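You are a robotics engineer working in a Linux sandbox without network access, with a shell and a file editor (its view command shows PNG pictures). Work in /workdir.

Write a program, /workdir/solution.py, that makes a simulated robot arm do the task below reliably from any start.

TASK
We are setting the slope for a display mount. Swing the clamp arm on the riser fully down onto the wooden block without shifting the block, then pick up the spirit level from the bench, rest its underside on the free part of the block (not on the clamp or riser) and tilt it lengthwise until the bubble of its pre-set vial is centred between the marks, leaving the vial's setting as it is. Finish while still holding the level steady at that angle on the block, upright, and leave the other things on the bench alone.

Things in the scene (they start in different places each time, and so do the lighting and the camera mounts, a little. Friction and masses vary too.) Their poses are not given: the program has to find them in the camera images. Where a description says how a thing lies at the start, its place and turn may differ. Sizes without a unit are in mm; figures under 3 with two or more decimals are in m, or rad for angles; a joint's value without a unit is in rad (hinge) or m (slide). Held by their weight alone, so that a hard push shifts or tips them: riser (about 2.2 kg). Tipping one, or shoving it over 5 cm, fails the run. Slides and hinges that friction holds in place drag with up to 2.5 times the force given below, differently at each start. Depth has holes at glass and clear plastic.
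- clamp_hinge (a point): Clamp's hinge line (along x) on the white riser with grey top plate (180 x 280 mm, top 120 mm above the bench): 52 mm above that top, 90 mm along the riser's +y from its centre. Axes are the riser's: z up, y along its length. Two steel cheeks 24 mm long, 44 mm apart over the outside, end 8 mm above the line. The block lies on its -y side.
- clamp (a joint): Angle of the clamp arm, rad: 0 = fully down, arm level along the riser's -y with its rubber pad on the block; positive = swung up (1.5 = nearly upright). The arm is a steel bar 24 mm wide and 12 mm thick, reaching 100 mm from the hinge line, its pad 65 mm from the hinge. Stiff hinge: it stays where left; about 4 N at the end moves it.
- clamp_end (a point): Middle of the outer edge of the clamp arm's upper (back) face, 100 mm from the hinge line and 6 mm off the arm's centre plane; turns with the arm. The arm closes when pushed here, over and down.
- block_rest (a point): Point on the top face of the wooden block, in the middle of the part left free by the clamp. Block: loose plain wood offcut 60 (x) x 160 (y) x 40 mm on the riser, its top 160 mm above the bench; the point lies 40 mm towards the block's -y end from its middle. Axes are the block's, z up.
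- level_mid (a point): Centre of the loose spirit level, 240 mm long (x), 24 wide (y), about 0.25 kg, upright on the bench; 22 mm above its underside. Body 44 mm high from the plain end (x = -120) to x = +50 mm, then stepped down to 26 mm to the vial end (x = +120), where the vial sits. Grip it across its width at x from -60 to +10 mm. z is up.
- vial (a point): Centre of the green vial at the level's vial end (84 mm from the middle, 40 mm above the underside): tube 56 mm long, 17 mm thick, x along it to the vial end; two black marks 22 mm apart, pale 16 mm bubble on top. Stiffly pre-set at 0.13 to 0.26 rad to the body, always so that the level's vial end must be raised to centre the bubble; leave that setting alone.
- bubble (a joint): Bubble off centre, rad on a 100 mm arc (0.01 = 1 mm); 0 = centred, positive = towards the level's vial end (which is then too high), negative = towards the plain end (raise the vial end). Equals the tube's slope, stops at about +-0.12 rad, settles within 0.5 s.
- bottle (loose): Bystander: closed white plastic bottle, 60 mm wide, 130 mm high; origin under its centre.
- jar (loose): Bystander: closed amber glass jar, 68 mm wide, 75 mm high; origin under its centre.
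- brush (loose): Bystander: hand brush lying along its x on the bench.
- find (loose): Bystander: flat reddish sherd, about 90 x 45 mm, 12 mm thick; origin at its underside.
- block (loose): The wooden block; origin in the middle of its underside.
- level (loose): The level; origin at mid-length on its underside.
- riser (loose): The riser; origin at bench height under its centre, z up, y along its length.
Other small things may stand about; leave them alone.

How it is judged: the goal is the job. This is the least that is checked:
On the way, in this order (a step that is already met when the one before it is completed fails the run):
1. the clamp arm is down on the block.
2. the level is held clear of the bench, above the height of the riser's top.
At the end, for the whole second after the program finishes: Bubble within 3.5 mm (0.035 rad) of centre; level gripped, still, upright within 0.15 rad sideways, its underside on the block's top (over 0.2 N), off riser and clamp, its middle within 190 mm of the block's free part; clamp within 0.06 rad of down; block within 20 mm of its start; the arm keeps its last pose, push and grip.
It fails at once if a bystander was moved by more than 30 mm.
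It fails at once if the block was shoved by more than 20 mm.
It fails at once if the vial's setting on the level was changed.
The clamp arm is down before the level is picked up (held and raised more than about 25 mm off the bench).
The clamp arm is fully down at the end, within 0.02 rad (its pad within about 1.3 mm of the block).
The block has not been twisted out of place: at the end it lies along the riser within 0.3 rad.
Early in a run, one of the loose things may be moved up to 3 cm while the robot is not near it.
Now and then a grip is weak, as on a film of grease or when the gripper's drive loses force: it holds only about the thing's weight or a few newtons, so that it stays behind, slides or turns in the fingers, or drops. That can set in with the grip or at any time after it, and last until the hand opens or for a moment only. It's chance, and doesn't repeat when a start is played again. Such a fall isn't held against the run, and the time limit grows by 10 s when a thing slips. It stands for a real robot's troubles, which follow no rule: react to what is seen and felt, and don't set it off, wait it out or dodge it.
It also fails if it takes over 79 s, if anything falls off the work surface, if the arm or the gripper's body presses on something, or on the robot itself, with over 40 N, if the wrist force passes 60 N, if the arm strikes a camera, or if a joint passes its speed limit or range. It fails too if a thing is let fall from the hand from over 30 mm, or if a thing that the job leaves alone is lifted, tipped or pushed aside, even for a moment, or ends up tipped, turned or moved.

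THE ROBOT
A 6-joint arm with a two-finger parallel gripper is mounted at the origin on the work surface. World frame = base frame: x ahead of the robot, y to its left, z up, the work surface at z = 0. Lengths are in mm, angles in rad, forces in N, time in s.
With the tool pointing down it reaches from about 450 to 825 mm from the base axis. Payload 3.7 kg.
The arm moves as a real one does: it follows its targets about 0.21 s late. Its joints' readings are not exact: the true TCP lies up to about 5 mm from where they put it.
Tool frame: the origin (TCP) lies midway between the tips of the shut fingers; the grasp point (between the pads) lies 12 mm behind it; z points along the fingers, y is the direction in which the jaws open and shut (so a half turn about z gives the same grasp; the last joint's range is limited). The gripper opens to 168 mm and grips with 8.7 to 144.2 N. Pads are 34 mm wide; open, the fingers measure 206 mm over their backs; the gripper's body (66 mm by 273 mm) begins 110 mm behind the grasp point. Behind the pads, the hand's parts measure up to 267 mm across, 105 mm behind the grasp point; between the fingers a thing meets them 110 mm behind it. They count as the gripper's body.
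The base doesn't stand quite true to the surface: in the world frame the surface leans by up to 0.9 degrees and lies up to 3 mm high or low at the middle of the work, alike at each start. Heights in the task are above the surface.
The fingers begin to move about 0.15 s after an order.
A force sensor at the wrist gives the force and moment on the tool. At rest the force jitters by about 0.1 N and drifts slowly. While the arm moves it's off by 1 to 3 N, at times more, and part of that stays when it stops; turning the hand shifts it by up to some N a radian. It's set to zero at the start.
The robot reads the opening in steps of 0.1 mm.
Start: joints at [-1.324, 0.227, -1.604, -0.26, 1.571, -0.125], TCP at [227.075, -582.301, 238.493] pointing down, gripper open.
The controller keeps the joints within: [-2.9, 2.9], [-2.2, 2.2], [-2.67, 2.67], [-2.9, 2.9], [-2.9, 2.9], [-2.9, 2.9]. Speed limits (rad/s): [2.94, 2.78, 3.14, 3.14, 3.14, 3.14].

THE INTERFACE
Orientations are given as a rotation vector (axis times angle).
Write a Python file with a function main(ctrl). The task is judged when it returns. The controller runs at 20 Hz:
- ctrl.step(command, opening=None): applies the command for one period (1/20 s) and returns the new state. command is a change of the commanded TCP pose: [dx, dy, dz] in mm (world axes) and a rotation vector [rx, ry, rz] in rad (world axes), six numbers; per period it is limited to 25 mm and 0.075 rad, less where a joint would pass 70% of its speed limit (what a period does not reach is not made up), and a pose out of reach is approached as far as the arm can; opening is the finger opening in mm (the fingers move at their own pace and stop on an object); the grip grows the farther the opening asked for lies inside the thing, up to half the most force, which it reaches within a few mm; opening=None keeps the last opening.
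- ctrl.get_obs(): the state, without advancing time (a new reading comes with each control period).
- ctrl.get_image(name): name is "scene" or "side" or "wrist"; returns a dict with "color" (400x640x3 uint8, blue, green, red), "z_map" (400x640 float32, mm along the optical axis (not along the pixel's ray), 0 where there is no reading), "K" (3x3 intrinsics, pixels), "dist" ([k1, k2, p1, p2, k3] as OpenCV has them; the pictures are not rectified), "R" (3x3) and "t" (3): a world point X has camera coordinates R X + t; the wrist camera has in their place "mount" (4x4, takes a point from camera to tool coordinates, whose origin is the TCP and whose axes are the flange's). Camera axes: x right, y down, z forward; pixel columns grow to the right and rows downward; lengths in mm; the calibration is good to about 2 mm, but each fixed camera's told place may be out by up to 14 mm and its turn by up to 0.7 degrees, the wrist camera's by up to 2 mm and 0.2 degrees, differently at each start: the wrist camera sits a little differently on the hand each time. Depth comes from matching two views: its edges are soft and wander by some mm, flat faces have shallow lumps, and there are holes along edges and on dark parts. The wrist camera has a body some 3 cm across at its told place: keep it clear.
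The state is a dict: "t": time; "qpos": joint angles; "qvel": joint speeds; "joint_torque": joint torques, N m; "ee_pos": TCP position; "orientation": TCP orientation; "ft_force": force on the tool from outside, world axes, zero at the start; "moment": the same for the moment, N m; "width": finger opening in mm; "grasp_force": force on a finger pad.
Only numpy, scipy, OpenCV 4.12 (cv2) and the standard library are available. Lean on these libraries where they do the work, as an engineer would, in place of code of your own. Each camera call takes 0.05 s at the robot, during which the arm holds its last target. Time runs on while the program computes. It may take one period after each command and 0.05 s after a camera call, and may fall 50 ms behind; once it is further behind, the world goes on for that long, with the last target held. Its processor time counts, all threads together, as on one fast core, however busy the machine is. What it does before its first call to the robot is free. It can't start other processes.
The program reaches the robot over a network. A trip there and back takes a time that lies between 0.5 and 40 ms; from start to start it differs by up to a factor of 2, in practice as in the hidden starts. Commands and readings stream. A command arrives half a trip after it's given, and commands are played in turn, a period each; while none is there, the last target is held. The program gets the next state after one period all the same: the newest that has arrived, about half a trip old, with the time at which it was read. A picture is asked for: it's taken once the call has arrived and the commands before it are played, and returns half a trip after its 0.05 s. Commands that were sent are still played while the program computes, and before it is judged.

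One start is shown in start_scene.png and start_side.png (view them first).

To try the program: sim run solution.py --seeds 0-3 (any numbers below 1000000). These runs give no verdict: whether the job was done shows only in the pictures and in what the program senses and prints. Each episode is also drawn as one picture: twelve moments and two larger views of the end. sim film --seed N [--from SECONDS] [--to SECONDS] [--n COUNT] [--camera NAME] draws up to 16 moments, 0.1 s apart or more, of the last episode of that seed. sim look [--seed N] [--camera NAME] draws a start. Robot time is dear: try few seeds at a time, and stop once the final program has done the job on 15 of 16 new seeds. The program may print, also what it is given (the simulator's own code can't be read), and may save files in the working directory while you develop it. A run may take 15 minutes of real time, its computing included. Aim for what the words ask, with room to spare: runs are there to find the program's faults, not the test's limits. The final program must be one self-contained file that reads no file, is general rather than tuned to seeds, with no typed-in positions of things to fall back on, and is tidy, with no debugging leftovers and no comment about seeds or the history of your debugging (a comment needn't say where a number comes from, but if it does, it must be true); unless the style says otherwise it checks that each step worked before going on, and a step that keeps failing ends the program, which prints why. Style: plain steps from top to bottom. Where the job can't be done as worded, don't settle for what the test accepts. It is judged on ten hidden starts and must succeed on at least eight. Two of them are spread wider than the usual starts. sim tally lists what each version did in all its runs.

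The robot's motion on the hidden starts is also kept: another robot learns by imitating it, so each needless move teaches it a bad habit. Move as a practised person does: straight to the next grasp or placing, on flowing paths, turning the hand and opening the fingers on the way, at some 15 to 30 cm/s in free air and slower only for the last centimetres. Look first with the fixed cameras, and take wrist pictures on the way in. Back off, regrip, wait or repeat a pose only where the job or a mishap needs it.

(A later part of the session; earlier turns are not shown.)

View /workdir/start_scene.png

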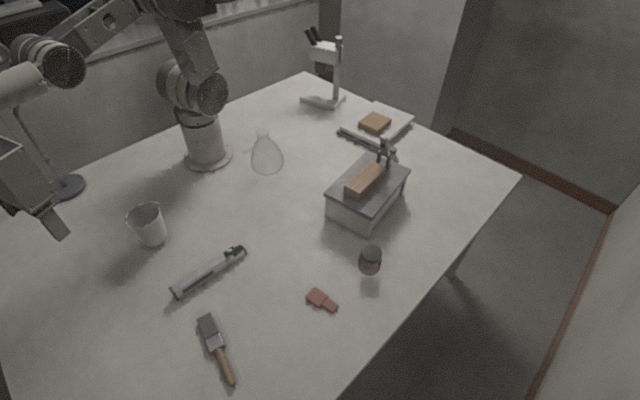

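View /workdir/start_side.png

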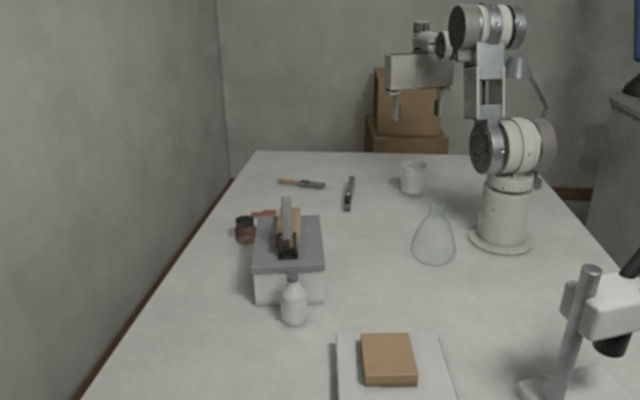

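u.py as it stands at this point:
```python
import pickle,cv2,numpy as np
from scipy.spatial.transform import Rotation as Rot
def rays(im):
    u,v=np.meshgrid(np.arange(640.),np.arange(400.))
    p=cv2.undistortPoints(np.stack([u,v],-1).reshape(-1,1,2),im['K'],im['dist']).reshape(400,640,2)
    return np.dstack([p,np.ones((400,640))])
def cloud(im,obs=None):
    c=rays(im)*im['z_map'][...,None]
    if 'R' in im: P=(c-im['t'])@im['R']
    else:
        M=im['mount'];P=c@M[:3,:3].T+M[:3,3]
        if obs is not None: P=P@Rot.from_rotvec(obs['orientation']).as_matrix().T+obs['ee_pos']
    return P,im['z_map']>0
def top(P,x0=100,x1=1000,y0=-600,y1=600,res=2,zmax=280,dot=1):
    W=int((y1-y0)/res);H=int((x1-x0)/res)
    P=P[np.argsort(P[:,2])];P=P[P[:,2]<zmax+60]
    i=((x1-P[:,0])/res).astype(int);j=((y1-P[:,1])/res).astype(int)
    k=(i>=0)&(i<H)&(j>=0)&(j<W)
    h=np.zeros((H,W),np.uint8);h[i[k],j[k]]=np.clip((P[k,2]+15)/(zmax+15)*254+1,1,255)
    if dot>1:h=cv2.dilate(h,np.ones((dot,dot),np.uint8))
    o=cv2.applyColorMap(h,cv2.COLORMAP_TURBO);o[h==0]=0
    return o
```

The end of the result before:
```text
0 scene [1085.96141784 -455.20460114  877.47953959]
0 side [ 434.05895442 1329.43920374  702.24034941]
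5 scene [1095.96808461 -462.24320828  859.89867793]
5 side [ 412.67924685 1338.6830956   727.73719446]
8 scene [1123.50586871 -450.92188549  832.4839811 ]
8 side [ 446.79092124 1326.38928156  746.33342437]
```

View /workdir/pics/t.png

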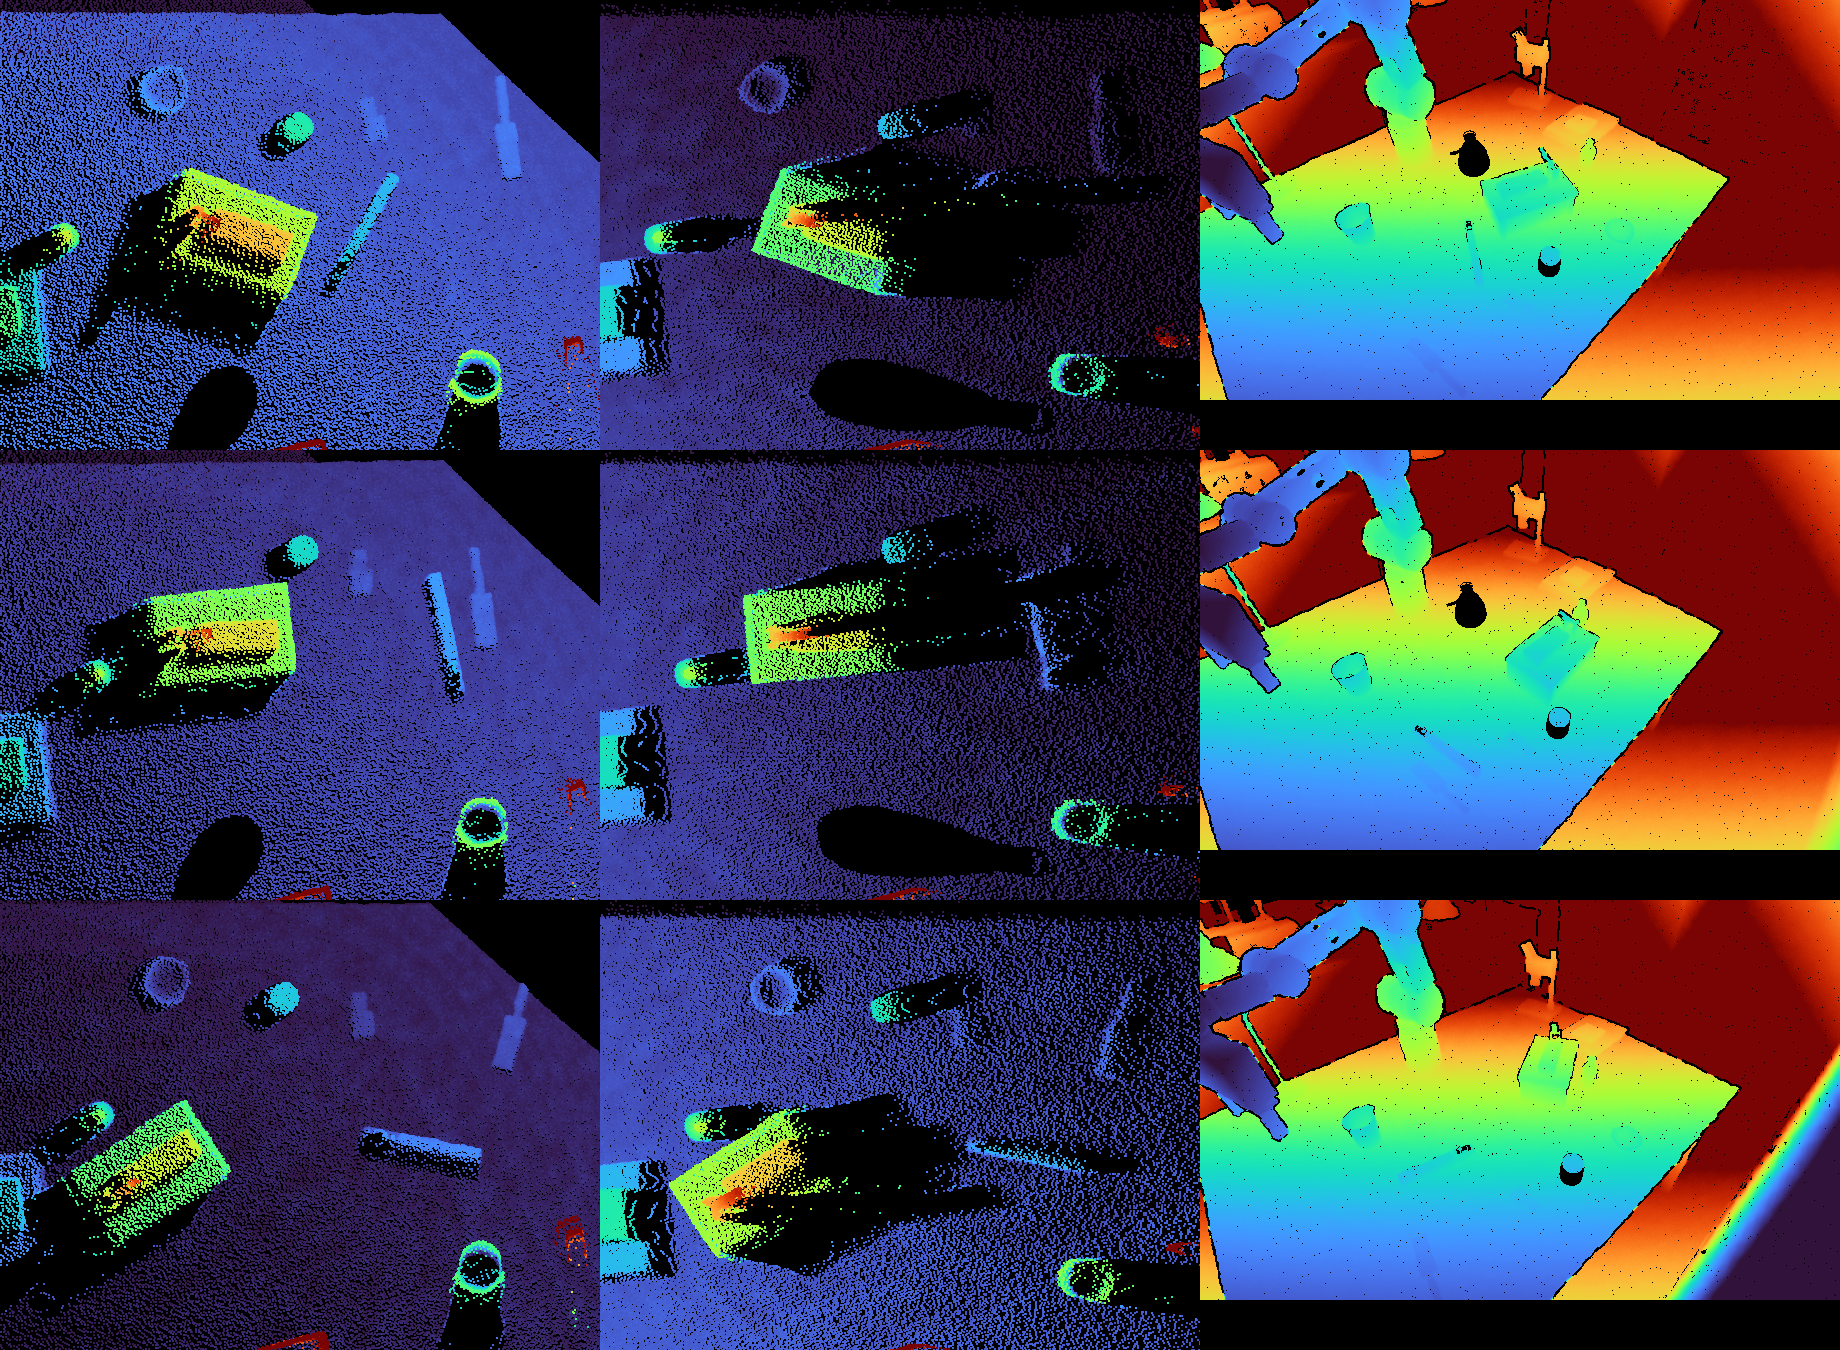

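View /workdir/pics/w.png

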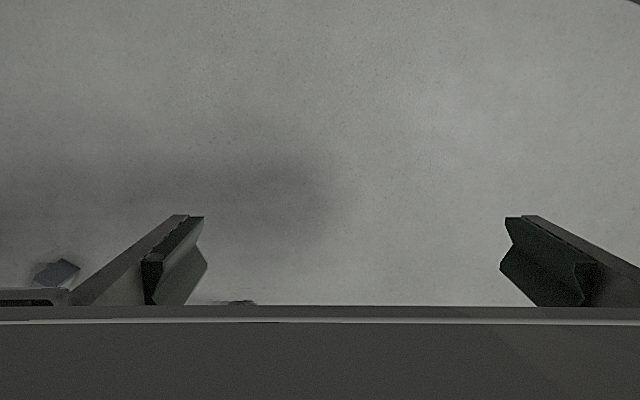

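```bash
cd /workdir; cat > p0.py <<'E'
from u import *
def bench(P):
    Q=P[(np.abs(P[:,2])<40)&(P[:,0]>250)&(P[:,0]<900)&(np.abs(P[:,1])<600)][::7]
    A=np.c_[Q[:,:2],np.ones(len(Q))];c=np.array([0,0,np.median(Q[:,2])])
    for tol in (15,6,3):
        k=np.abs(Q[:,2]-A@c)<tol;c=np.linalg.lstsq(A[k],Q[k,2],rcond=None)[0]
    return c
def blobs(P,res,close):
    lo=P[:,:2].min(0)-40;ij=((P[:,:2]-lo)/res).astype(int)
    m=np.zeros(ij.max(0)+20,np.uint8);m[ij[:,0],ij[:,1]]=1
    m=cv2.morphologyEx(m,cv2.MORPH_CLOSE,np.ones((close,close),np.uint8))
    n,lab=cv2.connectedComponents(m);l=lab[ij[:,0],ij[:,1]]
    return [P[l==i] for i in range(1,n) if (l==i).sum()>40]
def rect(B):
    c,(a,b),t=cv2.minAreaRect(B[:,:2].astype(np.float32));t=np.radians(t)
    if a<b:a,b,t=b,a,t+np.pi/2
    return np.array(c),a,b,t
def coarse(ims,verbose=False):
    Ps=[]
    for im in ims:
        P,ok=cloud(im);P=P[ok];c=bench(P);P[:,2]-=P[:,:2]@c[:2]+c[2]
        r=np.hypot(P[:,0],P[:,1]);Ps.append(P[(r>330)&(r<950)&(P[:,0]>200)&(P[:,2]>-10)&(P[:,2]<300)])
    P=Ps[0]
    best=min((rect(B) for B in blobs(P[np.abs(P[:,2]-120)<6],4,3)),key=lambda r:abs(r[1]-280)+abs(r[2]-180))
    c,a,b,t=best;e=np.array([np.cos(t),np.sin(t)])
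    Q=np.vstack(Ps);d=Q[:,:2]-c;y=d@e;x=d@[e[1],-e[0]]
    k=(np.abs(x)<30)&(np.abs(y)<130)&(Q[:,2]>190)
    if np.median(y[k])<0:e=-e;y=-y
    ang=np.arctan2(Q[k,2]-172,90-y[k]);rr=np.hypot(Q[k,2]-172,90-y[k])
    ang=np.median(ang[rr>60])
    L=min((B for B in blobs(P[(P[:,2]>22)&(P[:,2]<55)],4,3)),key=lambda B:abs(rect(B)[1]-235)+2*abs(rect(B)[2]-28))
    lc,la,lb,lt=rect(L);le=np.array([np.cos(lt),np.sin(lt)]);s=(L[:,:2]-lc)@le
    top=s[L[:,2]>39]
    if np.median(top)>0:le=-le
    if verbose:print('riser',c.round(),round(a),round(b),'yaw %.2f ang %.2f'%(np.arctan2(-e[0],e[1]),ang),'level',lc.round(),round(la),round(lb),'%.2f'%np.arctan2(le[1],le[0]),np.median(top).round())
    return c,e,ang,lc,le
if __name__=='__main__':
  for s in range(12):
    d=pickle.load(open(f'data/s{s}.pkl','rb'));print(s,end=' ');coarse([d['scene'],d['side']],True)
E
python3 p0.py
```

```text
0 riser [535. 127.] 281 183 yaw -0.35 ang 1.14 level [ 562. -138.] 205 27 2.62 -16.0
1 riser [651. 211.] 283 181 yaw 0.02 ang 1.08 level [ 452. -334.] 258 28 -0.13 0.0
2 riser [632. 149.] 280 181 yaw 0.06 ang 0.97 level [ 540. -150.] 250 32 -0.97 1.0
3 riser [605. 144.] 281 183 yaw 0.22 ang 1.19 level [ 527. -218.] 243 37 -2.35 29.0
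4 riser [650.  65.] 282 183 yaw -0.38 ang 1.29 level [ 491. -278.] 255 38 0.35 -8.0
5 riser [631. 157.] 282 180 yaw 0.10 ang 0.87 level [ 633. -289.] 245 32 -2.95 31.0
6 riser [658.  18.] 285 183 yaw 0.05 ang 1.17 level [ 571. -343.] 238 37 -2.31 23.0
7 riser [570. 275.] 283 182 yaw 0.10 ang 1.24 level [ 408. -333.] 241 46 1.29 -24.0
8 riser [454. 301.] 282 177 yaw 0.57 ang 0.94 level [ 504. -243.] 238 47 1.39 -29.0
9 riser [651.  17.] 283 179 yaw 0.31 ang 0.82 level [ 425. -282.] 257 31 2.62 -1.0
10 riser [638. 198.] 289 182 yaw 0.14 ang 1.03 level [ 465. -267.] 244 45 -1.48 14.0
11 riser [510. 227.] 285 183 yaw 0.09 ang 1.28 level [ 435. -185.] 240 43 -2.13 21.0
```

```bash
cd /workdir; cat > ex1.py <<'E'
import sys; sys.path.insert(0,'/workdir')
E
cat u.py >> ex1.py; sed -e '1d' -e '/^if __name__/,$d' p0.py >> ex1.py; cat >> ex1.py <<'E'
def down(yaw): return Rot.from_euler('z',yaw)*Rot.from_euler('x',np.pi)
def main(ctrl):
    log=[];pics=[]
    o=ctrl.get_obs();S={'p':o['ee_pos'].copy(),'R':Rot.from_rotvec(o['orientation'])}
    c,e,ang,lc,le=coarse([ctrl.get_image('scene'),ctrl.get_image('side')],True)
    def step(p,R,op=None):
        o=ctrl.step(np.r_[p-S['p'],(R*S['R'].inv()).as_rotvec()],op);S['p']=p;S['R']=R;log.append((o,p,R.as_rotvec()));return o
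    def pic(tag):
        o0=ctrl.get_obs();im=ctrl.get_image('wrist');pics.append((tag,im,o0,ctrl.get_obs(),len(log)))
    def move(p,R,T,op=None,at=()):
        p0,R0=S['p'],S['R'];w=(R*R0.inv()).as_rotvec();n=int(T*20);p=np.array(p,float)
        for i in range(1,n+1):
            s=i/n;s=s*s*(3-2*s);step(p0+(p-p0)*s,Rot.from_rotvec(w*s)*R0,op)
            if i in at:pic('mv')
    def wait(n,op=None):
        for i in range(n):step(S['p'],S['R'],op)
    yaw=np.arctan2(-e[0],e[1])
    move([*(c+e*60),380],down(yaw),4,0,at=(55,60,65,70,75));wait(10);pic('riser')
    ry=90-85*np.cos(ang)+20
    move([*(c+e*ry),300],down(yaw),1,0,at=(10,));wait(10);pic('riser2')
    ly=np.arctan2(le[1],le[0])
    move([*lc,300],down(ly),3.5,60);
    move([*lc,190],down(ly),1,60,at=(10,));wait(10);pic('level')
    move([*lc,80],down(ly),1,60);wait(10);pic('level2')
    pickle.dump((log,pics),open('data/ex1.pkl','wb'))
E
sim run ex1.py --seeds 4; python3 - <<'E'
from u import *
log,pics=pickle.load(open('data/ex1.pkl','rb'))
for t,im,a,b,n in pics:print(t,a['t'],b['t'],log[n-1][0]['t'],log[min(n,len(log)-1)][0]['t'],im.keys())
sel=[pics[i] for i in (1,5,7,9,10)]
def dz(z):
    o=cv2.applyColorMap(np.clip((z-150)/2,0,255).astype(np.uint8),cv2.COLORMAP_TURBO);o[z==0]=0;return o
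cv2.imwrite('pics/t.png',np.vstack([np.hstack([p[1]['color'],dz(p[1]['z_map'])]) for p in sel]))
E
```

View /workdir/pics/t.png

```text
seed 4: ran (14.59 s, 0.1 s of it while the program computed)
  peaks (forces smoothed over 0.04 s; joint_speed as a share of its limit): {'wrist_N': 1.83, 'joint_speed': 0.21}
  printed:
    riser [650.  65.] 282 183 yaw -0.38 ang 1.29 level [ 491. -278.] 255 38 0.35 -8.0
seed 4 drawn, picture: /workdir/pics/film_13_4.png
1 run
mv 2.9583 3.0083 2.9583 3.0583 dict_keys(['color', 'z_map', 'K', 'dist', 'mount'])
mv 3.2583 3.3083 3.2583 3.3583 dict_keys(['color', 'z_map', 'K', 'dist', 'mount'])
mv 3.5583 3.6167 3.5583 3.6667 dict_keys(['color', 'z_map', 'K', 'dist', 'mount'])
mv 3.8667 3.9167 3.8667 3.9667 dict_keys(['color', 'z_map', 'K', 'dist', 'mount'])
mv 4.1667 4.2167 4.1667 4.2667 dict_keys(['color', 'z_map', 'K', 'dist', 'mount'])
riser 4.9667 5.025 4.9667 5.075 dict_keys(['color', 'z_map', 'K', 'dist', 'mount'])
mv 5.525 5.575 5.525 5.625 dict_keys(['color', 'z_map', 'K', 'dist', 'mount'])
riser2 6.575 6.625 6.575 6.675 dict_keys(['color', 'z_map', 'K', 'dist', 'mount'])
mv 10.625 10.6833 10.625 10.7333 dict_keys(['color', 'z_map', 'K', 'dist', 'mount'])
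level 11.6833 11.7333 11.6833 11.7833 dict_keys(['color', 'z_map', 'K', 'dist', 'mount'])
level2 13.2333 13.2917 13.2333 13.2333 dict_keys(['color', 'z_map', 'K', 'dist', 'mount'])
```

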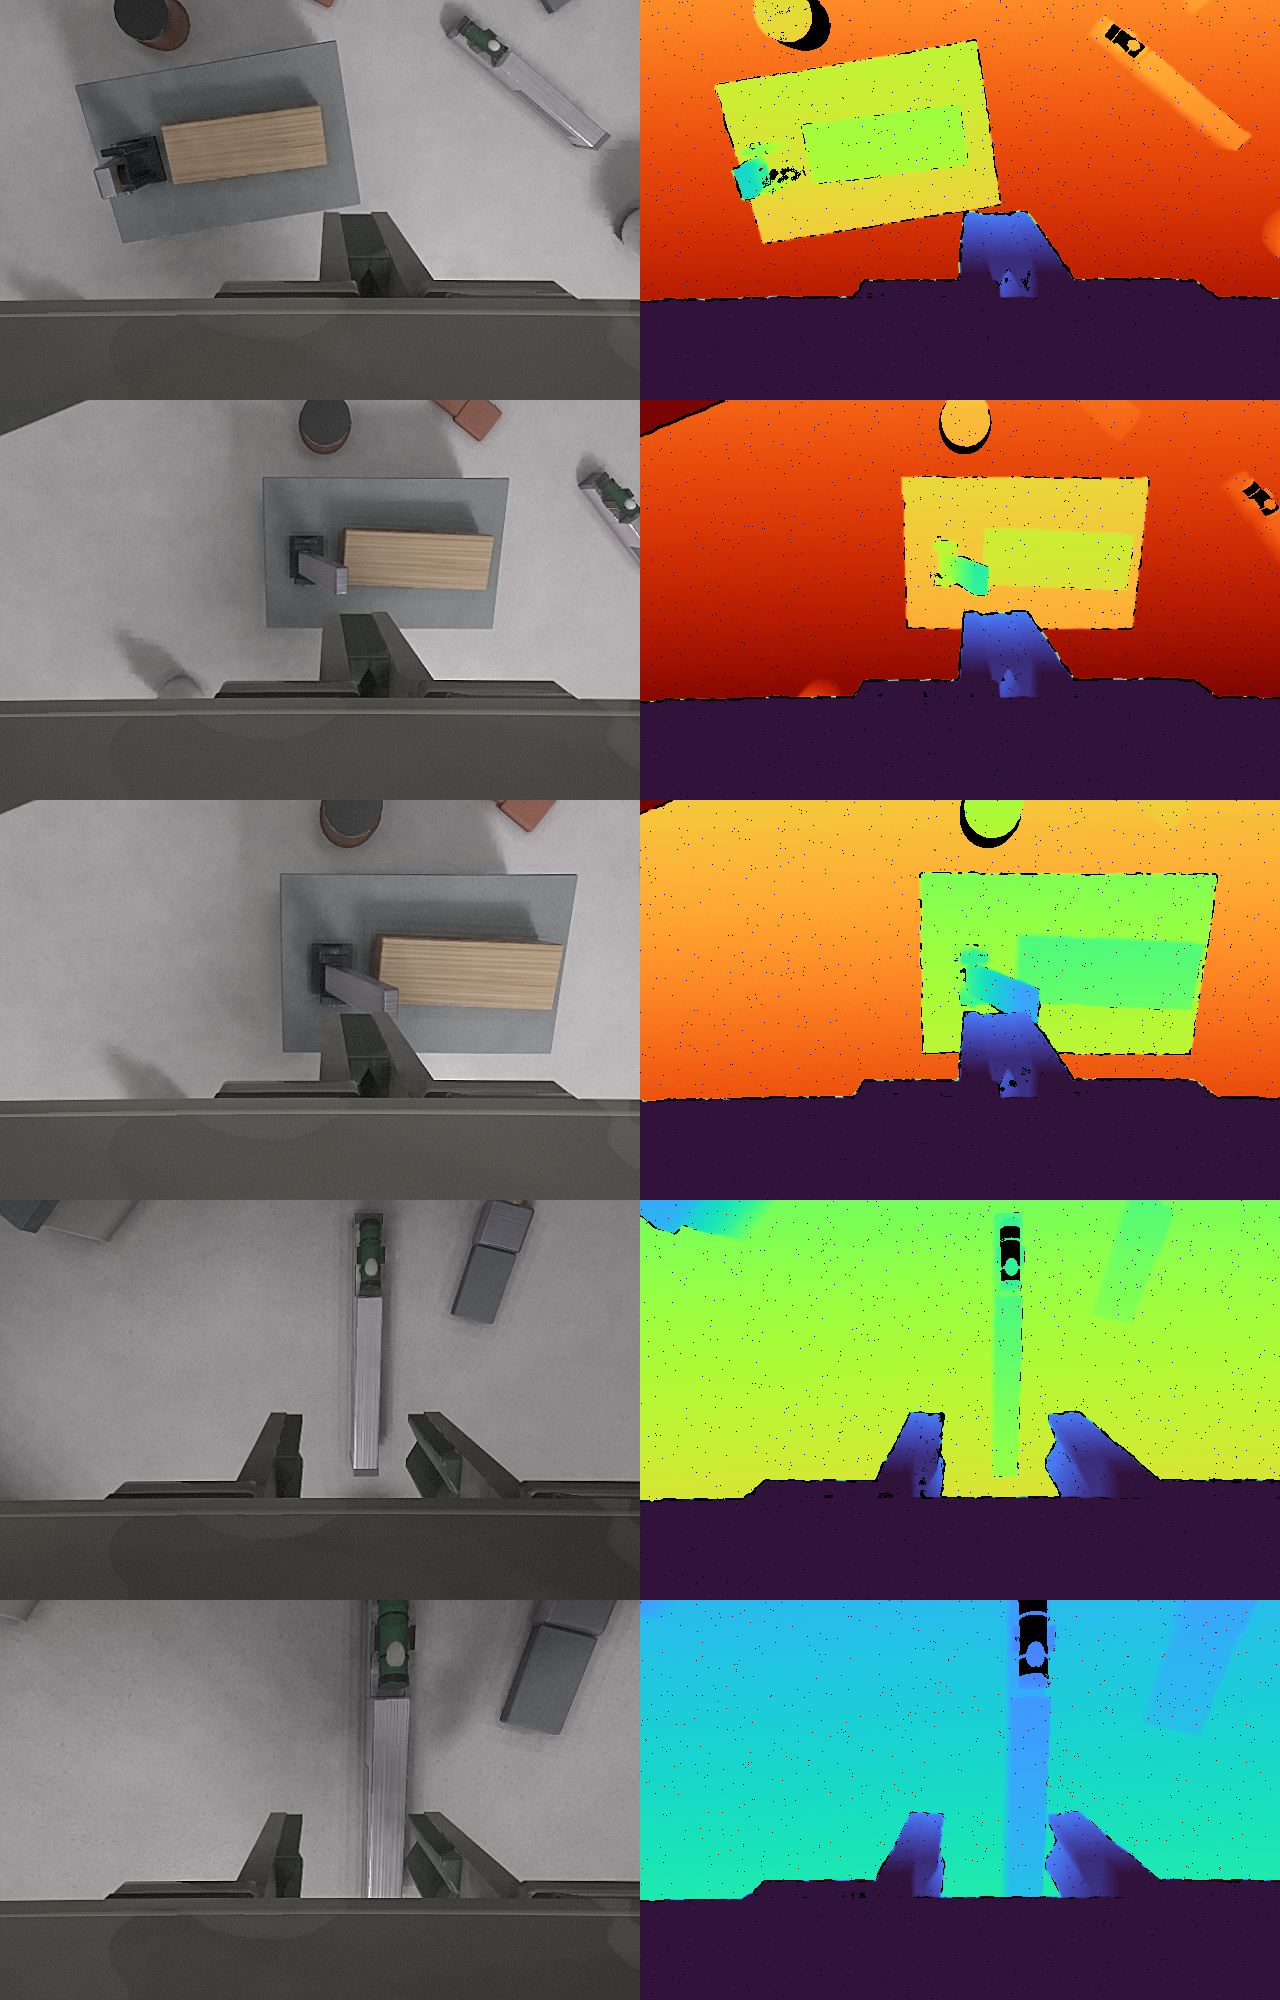

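```bash
cd /workdir; cat > a1.py <<'E'
from p0 import *
import matplotlib
E
python3 a1.py; python3 - <<'E'
from p0 import *
np.set_printoptions(precision=2,suppress=True,linewidth=160)
log,pics=pickle.load(open('data/ex1.pkl','rb'))
def mix(a,b,s):
    Ra,Rb=Rot.from_rotvec(a['orientation']),Rot.from_rotvec(b['orientation'])
    return {'ee_pos':a['ee_pos']*(1-s)+b['ee_pos']*s,'orientation':(Rot.from_rotvec((Rb*Ra.inv()).as_rotvec()*s)*Ra).as_rotvec()}
for tag,im,a,b,n in pics[:8]:
  print(tag,'v',(b['ee_pos']-a['ee_pos'])/(b['t']-a['t']),b['t']-a['t'])
  for s in (0,1):
    P,ok=cloud(im,mix(a,b,s));P=P[ok&(im['z_map']>240)]
    c=bench(P);P[:,2]-=P[:,:2]@c[:2]+c[2]
    B=max(blobs(P[np.abs(P[:,2]-160)<4],2,3),key=len);r=rect(B)
    B2=max(blobs(P[np.abs(P[:,2]-120)<4],2,3),key=len);r2=rect(B2)
    print('   ',s,c*[1000,1000,1],c@[650,65,1],np.r_[r[0],r[1:]],np.r_[r2[0],r2[1:]],np.median(B[:,2]).round(1),np.median(B2[:,2]).round(1))
for o,p,r in log[::8]:print('%.2f'%o['t'],o['ee_pos']-p,o['ft_force'],o['moment']*10,o['width'],o['grasp_force'],o['qpos'])
P,ok=cloud(pics[5][1]);P=P[ok&(P[...,2]<30)]
for z in range(-60,6,4):
    k=np.abs(P[:,2]-z)<1
    if k.any():print(z,np.percentile(P[k,0],[2,50,98]),np.percentile(P[k,1],[1,99]))
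a=pics[10][1]['color'][:110,340:450];b=pics[9][1]['color'][:110,315:425]
z=pics[10][1]['z_map'][:110,340:450];z=cv2.applyColorMap(np.clip((z-230)*3,0,255).astype(np.uint8),cv2.COLORMAP_TURBO)
cv2.imwrite('pics/t.png',cv2.resize(np.hstack([a,z,b]),None,fx=5,fy=5,interpolation=cv2.INTER_NEAREST))
E
```

View /workdir/pics/t.png

```text
mv v [151.6  241.7   48.69] 0.050000000000000266
    0 [-4.04  8.13  3.  ] 0.906404563495887 [653.14  35.4  161.95  60.1    1.14] [663.72  65.77 283.37 179.7    1.18] 160.2 120.2
    1 [-4.29  8.15  5.53] 3.27062223341329 [658.93  49.1  161.95  60.1    1.16] [669.07  79.62 283.37 179.7    1.2 ] 160.2 120.2
mv v [127.91 195.61  48.67] 0.04999999999999982
    0 [-4.09  8.52  2.87] 0.7664318129631416 [652.6   35.09 159.61  60.78   1.15] [662.6   65.96 281.37 180.41   1.19] 160.3 120.3
    1 [-3.57  8.4   4.95] 3.1715374613395095 [658.4   45.71 159.61  60.79   1.16] [668.07  76.69 281.37 180.41   1.2 ] 160.3 120.3
mv v [109.3  167.04  42.11] 0.058399999999999785
    0 [-4.46  8.95  2.55] 0.23133364426234282 [651.46  34.25 159.57  60.51   1.14] [660.49  64.43 279.91 180.16   1.19] 160.3 120.3
    1 [-3.74  8.79  4.53] 2.6762202446665118 [657.87  44.48 159.57  60.51   1.15] [666.59  74.76 279.91 180.16   1.2 ] 160.3 120.3
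mv v [ 85.36 129.43  35.17] 0.050000000000000266
    0 [-4.59  9.28  2.89] 0.5101934710753833 [652.35  35.78 159.17  61.31   1.15] [661.75  65.76 280.17 179.25   1.19] 160.3 120.2
    1 [-3.86  9.27  4.13] 2.230469993891017 [657.01  42.38 159.17  61.31   1.16] [666.21  72.43 280.17 179.25   1.19] 160.3 120.2
mv v [57.66 87.78 23.37] 0.05000000000000071
    0 [-4.94  9.47  3.02] 0.4198995511819983 [651.75  36.85 162.7   60.66   1.15] [661.19  65.36 280.39 178.98   1.19] 160.3 120.3
    1 [-4.28  9.41  3.72] 1.5521130444821103 [653.01  42.15 163.21  65.63   1.18] [664.37  69.78 280.39 178.99   1.19] 160.3 120.3
riser v [ 0.51  1.23 -2.  ] 0.05830000000000002
    0 [-4.95  9.59  2.96] 0.3602978807456698 [651.68  36.27 163.28  61.59   1.15] [661.45  65.13 279.52 179.5    1.19] 160.3 120.2
    1 [-5.07  9.57  2.92] 0.24168465899974878 [651.68  36.33 163.28  61.59   1.15] [661.44  65.2  279.52 179.5    1.19] 160.3 120.3
mv v [ 11.42  32.06 -97.81] 0.04999999999999982
    0 [-5.01  9.56  3.01] 0.3737366950283172 [651.89  35.35 161.12  63.11   1.17] [660.6   65.01 279.4  179.34   1.19] 160.3 120.3
    1 [-4.81  9.52 -2.03] -4.540103429225471 [652.5   36.95 161.12  63.11   1.17] [661.2   66.61 279.4  179.34   1.19] 160.3 120.3
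riser2 v [-0.35  0.62 -1.29] 0.04999999999999982
    0 [-5.03  9.64  3.13] 0.487113931200418 [652.28  37.04 165.63  61.03   1.14] [660.6   65.01 280.64 179.1    1.19] 160.3 120.2
    1 [-4.85  9.64  2.94] 0.41447096623285207 [652.26  37.07 165.63  61.03   1.14] [660.58  65.04 280.64 179.1    1.19] 160.3 120.2
0.26 [-0.21 -0.34 -0.05] [ 0.01  0.01 -0.05] [-0.02 -0.   -0.02] 168.046 0.0 [-1.32  0.23 -1.6  -0.26  1.57 -0.13]
0.66 [-10.03 -16.17  -2.72] [-0.33 -0.88  0.05] [-0.61  0.39  0.02] 128.042 0.0 [-1.31  0.21 -1.62 -0.26  1.57 -0.12]
1.06 [-19.24 -31.2   -5.39] [0.14 0.36 0.59] [-0.39  0.3  -0.04] 65.554 0.0 [-1.25  0.12 -1.7  -0.25  1.57 -0.11]
1.46 [-26.22 -42.8   -7.39] [ 1.06 -0.08 -1.27] [-0.29  0.16  0.03] 4.234 0.0 [-1.13 -0.01 -1.78 -0.21  1.57 -0.07]
1.86 [-30.6  -50.24  -8.54] [1.62 0.35 0.53] [-0.27  0.11  0.01] 0.438 0.0 [-0.95 -0.12 -1.84 -0.15  1.57  0.  ]
2.26 [-32.98 -52.86 -10.17] [ 0.2  -0.87 -0.62] [-0.   -0.06 -0.08] 0.438 0.0 [-0.72 -0.17 -1.82 -0.08  1.57  0.11]
2.66 [-32.55 -51.64  -8.98] [ 0.51 -0.24  0.9 ] [ 0.16 -0.12  0.09] 0.438 0.0 [-0.48 -0.13 -1.72 -0.02  1.57  0.23]
3.11 [-23.78 -36.33  -6.61] [ 0.49  1.17 -0.25] [ 1.42 -1.    0.03] 0.438 0.0 [-0.24  0.   -1.53  0.04  1.57  0.34]
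3.56 [-22.62 -33.69  -5.52] [ 0.64 -0.58  0.63] [-0.19  0.19 -0.03] 0.438 0.0 [-0.09  0.15 -1.32  0.1   1.57  0.4 ]
4.07 [-12.81 -17.42  -3.2 ] [-0.03  0.37 -1.71] [ 0.52 -0.17  0.04] 0.438 0.0 [ 0.02  0.31 -1.08  0.18  1.57  0.43]
4.52 [-2.82 -3.52  0.03] [0.71 0.5  0.15] [ 0.56 -0.48  0.04] 0.438 0.0 [ 0.06  0.39 -0.95  0.23  1.57  0.44]
4.92 [-0.12 -0.58  0.99] [ 0.64 -0.08  0.15] [ 0.13 -0.19  0.12] 0.438 0.0 [ 0.06  0.4  -0.93  0.24  1.57  0.44]
5.38 [-1.45 -5.23 16.47] [-0.33 -0.13  0.95] [-0.01 -0.06  0.  ] 0.438 0.0 [ 0.07  0.4  -0.95  0.21  1.57  0.44]
5.83 [-2.15 -6.43 22.17] [ 0.3  -0.82  0.8 ] [ 0.05 -0.18  0.04] 0.438 0.0 [ 0.08  0.41 -1.07  0.09  1.57  0.46]
6.22 [-0.48 -0.89  2.61] [ 0.91  0.24 -0.47] [ 0.37 -0.12 -0.02] 0.438 0.0 [ 0.1   0.42 -1.15  0.    1.57  0.47]
6.67 [ 0.27 -0.07  0.91] [ 0.47 -0.43  0.25] [ 0.18 -0.14  0.08] 0.438 0.0 [ 0.1   0.42 -1.15 -0.    1.57  0.48]
7.08 [ 5.27 12.52 -0.51] [0.36 0.05 0.04] [ 0.66 -0.39 -0.08] 40.442 0.0 [ 0.09  0.41 -1.17 -0.01  1.57  0.45]
7.47 [10.77 23.12  0.67] [0.54 0.7  0.65] [ 0.52 -0.47  0.02] 60.006 0.0 [ 0.04  0.34 -1.26 -0.03  1.57  0.35]
7.88 [14.46 30.94  0.96] [2.31 0.34 0.45] [ 0.37 -0.35  0.13] 60.006 0.0 [-0.04  0.25 -1.38 -0.06  1.57  0.18]
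8.28 [16.35 34.92  1.14] [0.83 0.61 0.04] [ 0.31 -0.14  0.03] 60.006 0.0 [-0.15  0.15 -1.5  -0.08  1.57 -0.04]
8.68 [16.41 35.11  1.22] [ 1.36 -0.61 -0.16] [ 0.23 -0.18  0.07] 60.006 0.0 [-0.28  0.07 -1.59 -0.09  1.57 -0.3 ]
9.07 [14.63 31.52  1.19] [ 0.59 -0.28  1.21] [ 0.01 -0.25  0.07] 60.006 0.0 [-0.41  0.02 -1.64 -0.09  1.57 -0.55]
9.47 [11.04 24.14  1.1 ] [1.69 0.34 0.78] [-0.09 -0.13  0.03] 60.006 0.0 [-0.53  0.01 -1.66 -0.09  1.57 -0.77]
9.88 [ 5.2  13.26  0.89] [ 0.01 -0.94  0.27] [-0.32  0.02  0.06] 60.006 0.0 [-0.62  0.   -1.66 -0.09  1.57 -0.93]
10.28 [0.57 1.17 6.95] [ 0.3  -0.11 -0.79] [0.11 0.36 0.12] 60.006 0.0 [-0.65  0.01 -1.65 -0.1   1.57 -1.  ]
10.73 [ 0.33  0.03 23.21] [ 0.86 -1.42 -1.58] [-0.07 -0.42  0.12] 60.006 0.0 [-0.65  0.03 -1.76 -0.22  1.57 -1.01]
11.13 [ 0.06  0.23 17.73] [1.01 0.25 0.01] [ 0.18 -0.31  0.13] 60.006 0.0 [-0.65  0.08 -1.87 -0.38  1.57 -1.01]
11.53 [ 0.33 -0.33  1.71] [ 0.83  0.09 -0.01] [ 0.2  -0.27  0.14] 60.006 0.0 [-0.65  0.1  -1.91 -0.44  1.57 -1.01]
11.98 [ 0.53 -0.56 15.8 ] [ 1.2  -0.17  1.44] [ 0.16 -0.36  0.09] 60.006 0.0 [-0.65  0.1  -1.91 -0.45  1.57 -1.01]
12.38 [ 0.36 -0.42 32.04] [ 1.07 -1.36  1.43] [ 0.13 -0.36  0.09] 60.006 0.0 [-0.65  0.18 -1.99 -0.6   1.57 -1.01]
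12.78 [-0.92  0.55  7.5 ] [ 1.2  -0.15 -1.05] [ 0.15 -0.25  0.1 ] 60.006 0.0 [-0.65  0.29 -2.06 -0.77  1.57 -1.01]
13.18 [ 0.49 -0.52  1.78] [ 1.03 -0.08  0.14] [ 0.24 -0.28  0.07] 60.006 0.0 [-0.65  0.31 -2.06 -0.8   1.57 -1.01]
-60 [-2.04 15.09 16.93] [-19.28  18.92]
-56 [-4.93 15.55 16.9 ] [-20.14  18.44]
-52 [-6.91 15.42 16.98] [-18.8   19.09]
-48 [-8.52 15.39 16.97] [-20.05  22.93]
-44 [-11.14  15.36  16.78] [-18.23  18.55]
-40 [-11.32  15.63  16.67] [-18.16  18.74]
-36 [-10.93  15.66  16.78] [-18.1   17.43]
-32 [-10.08  15.56  16.79] [-19.08  21.2 ]
-28 [ 9.73 15.56 16.71] [-18.48  18.94]
-24 [-2.4  15.9  16.95] [-19.34  31.13]
-20 [ 7.27 15.5  16.74] [-16.91  29.95]
-16 [ 8.72 15.8  16.91] [-17.38  29.31]
-12 [11.09 15.64 16.79] [-17.38  39.65]
-8 [14.49 15.89 16.87] [-21.98  17.15]
-4 [ 7.39 15.6  16.78] [-16.69  28.58]
0 [12.9  15.26 16.48] [-15.39  19.73]
4 [-6.78 14.91 15.23] [-14.53  35.14]
Traceback (most recent call last):
  File "/workdir/a1.py", line 2, in <module>
    import matplotlib
ModuleNotFoundError: No module named 'matplotlib'
```

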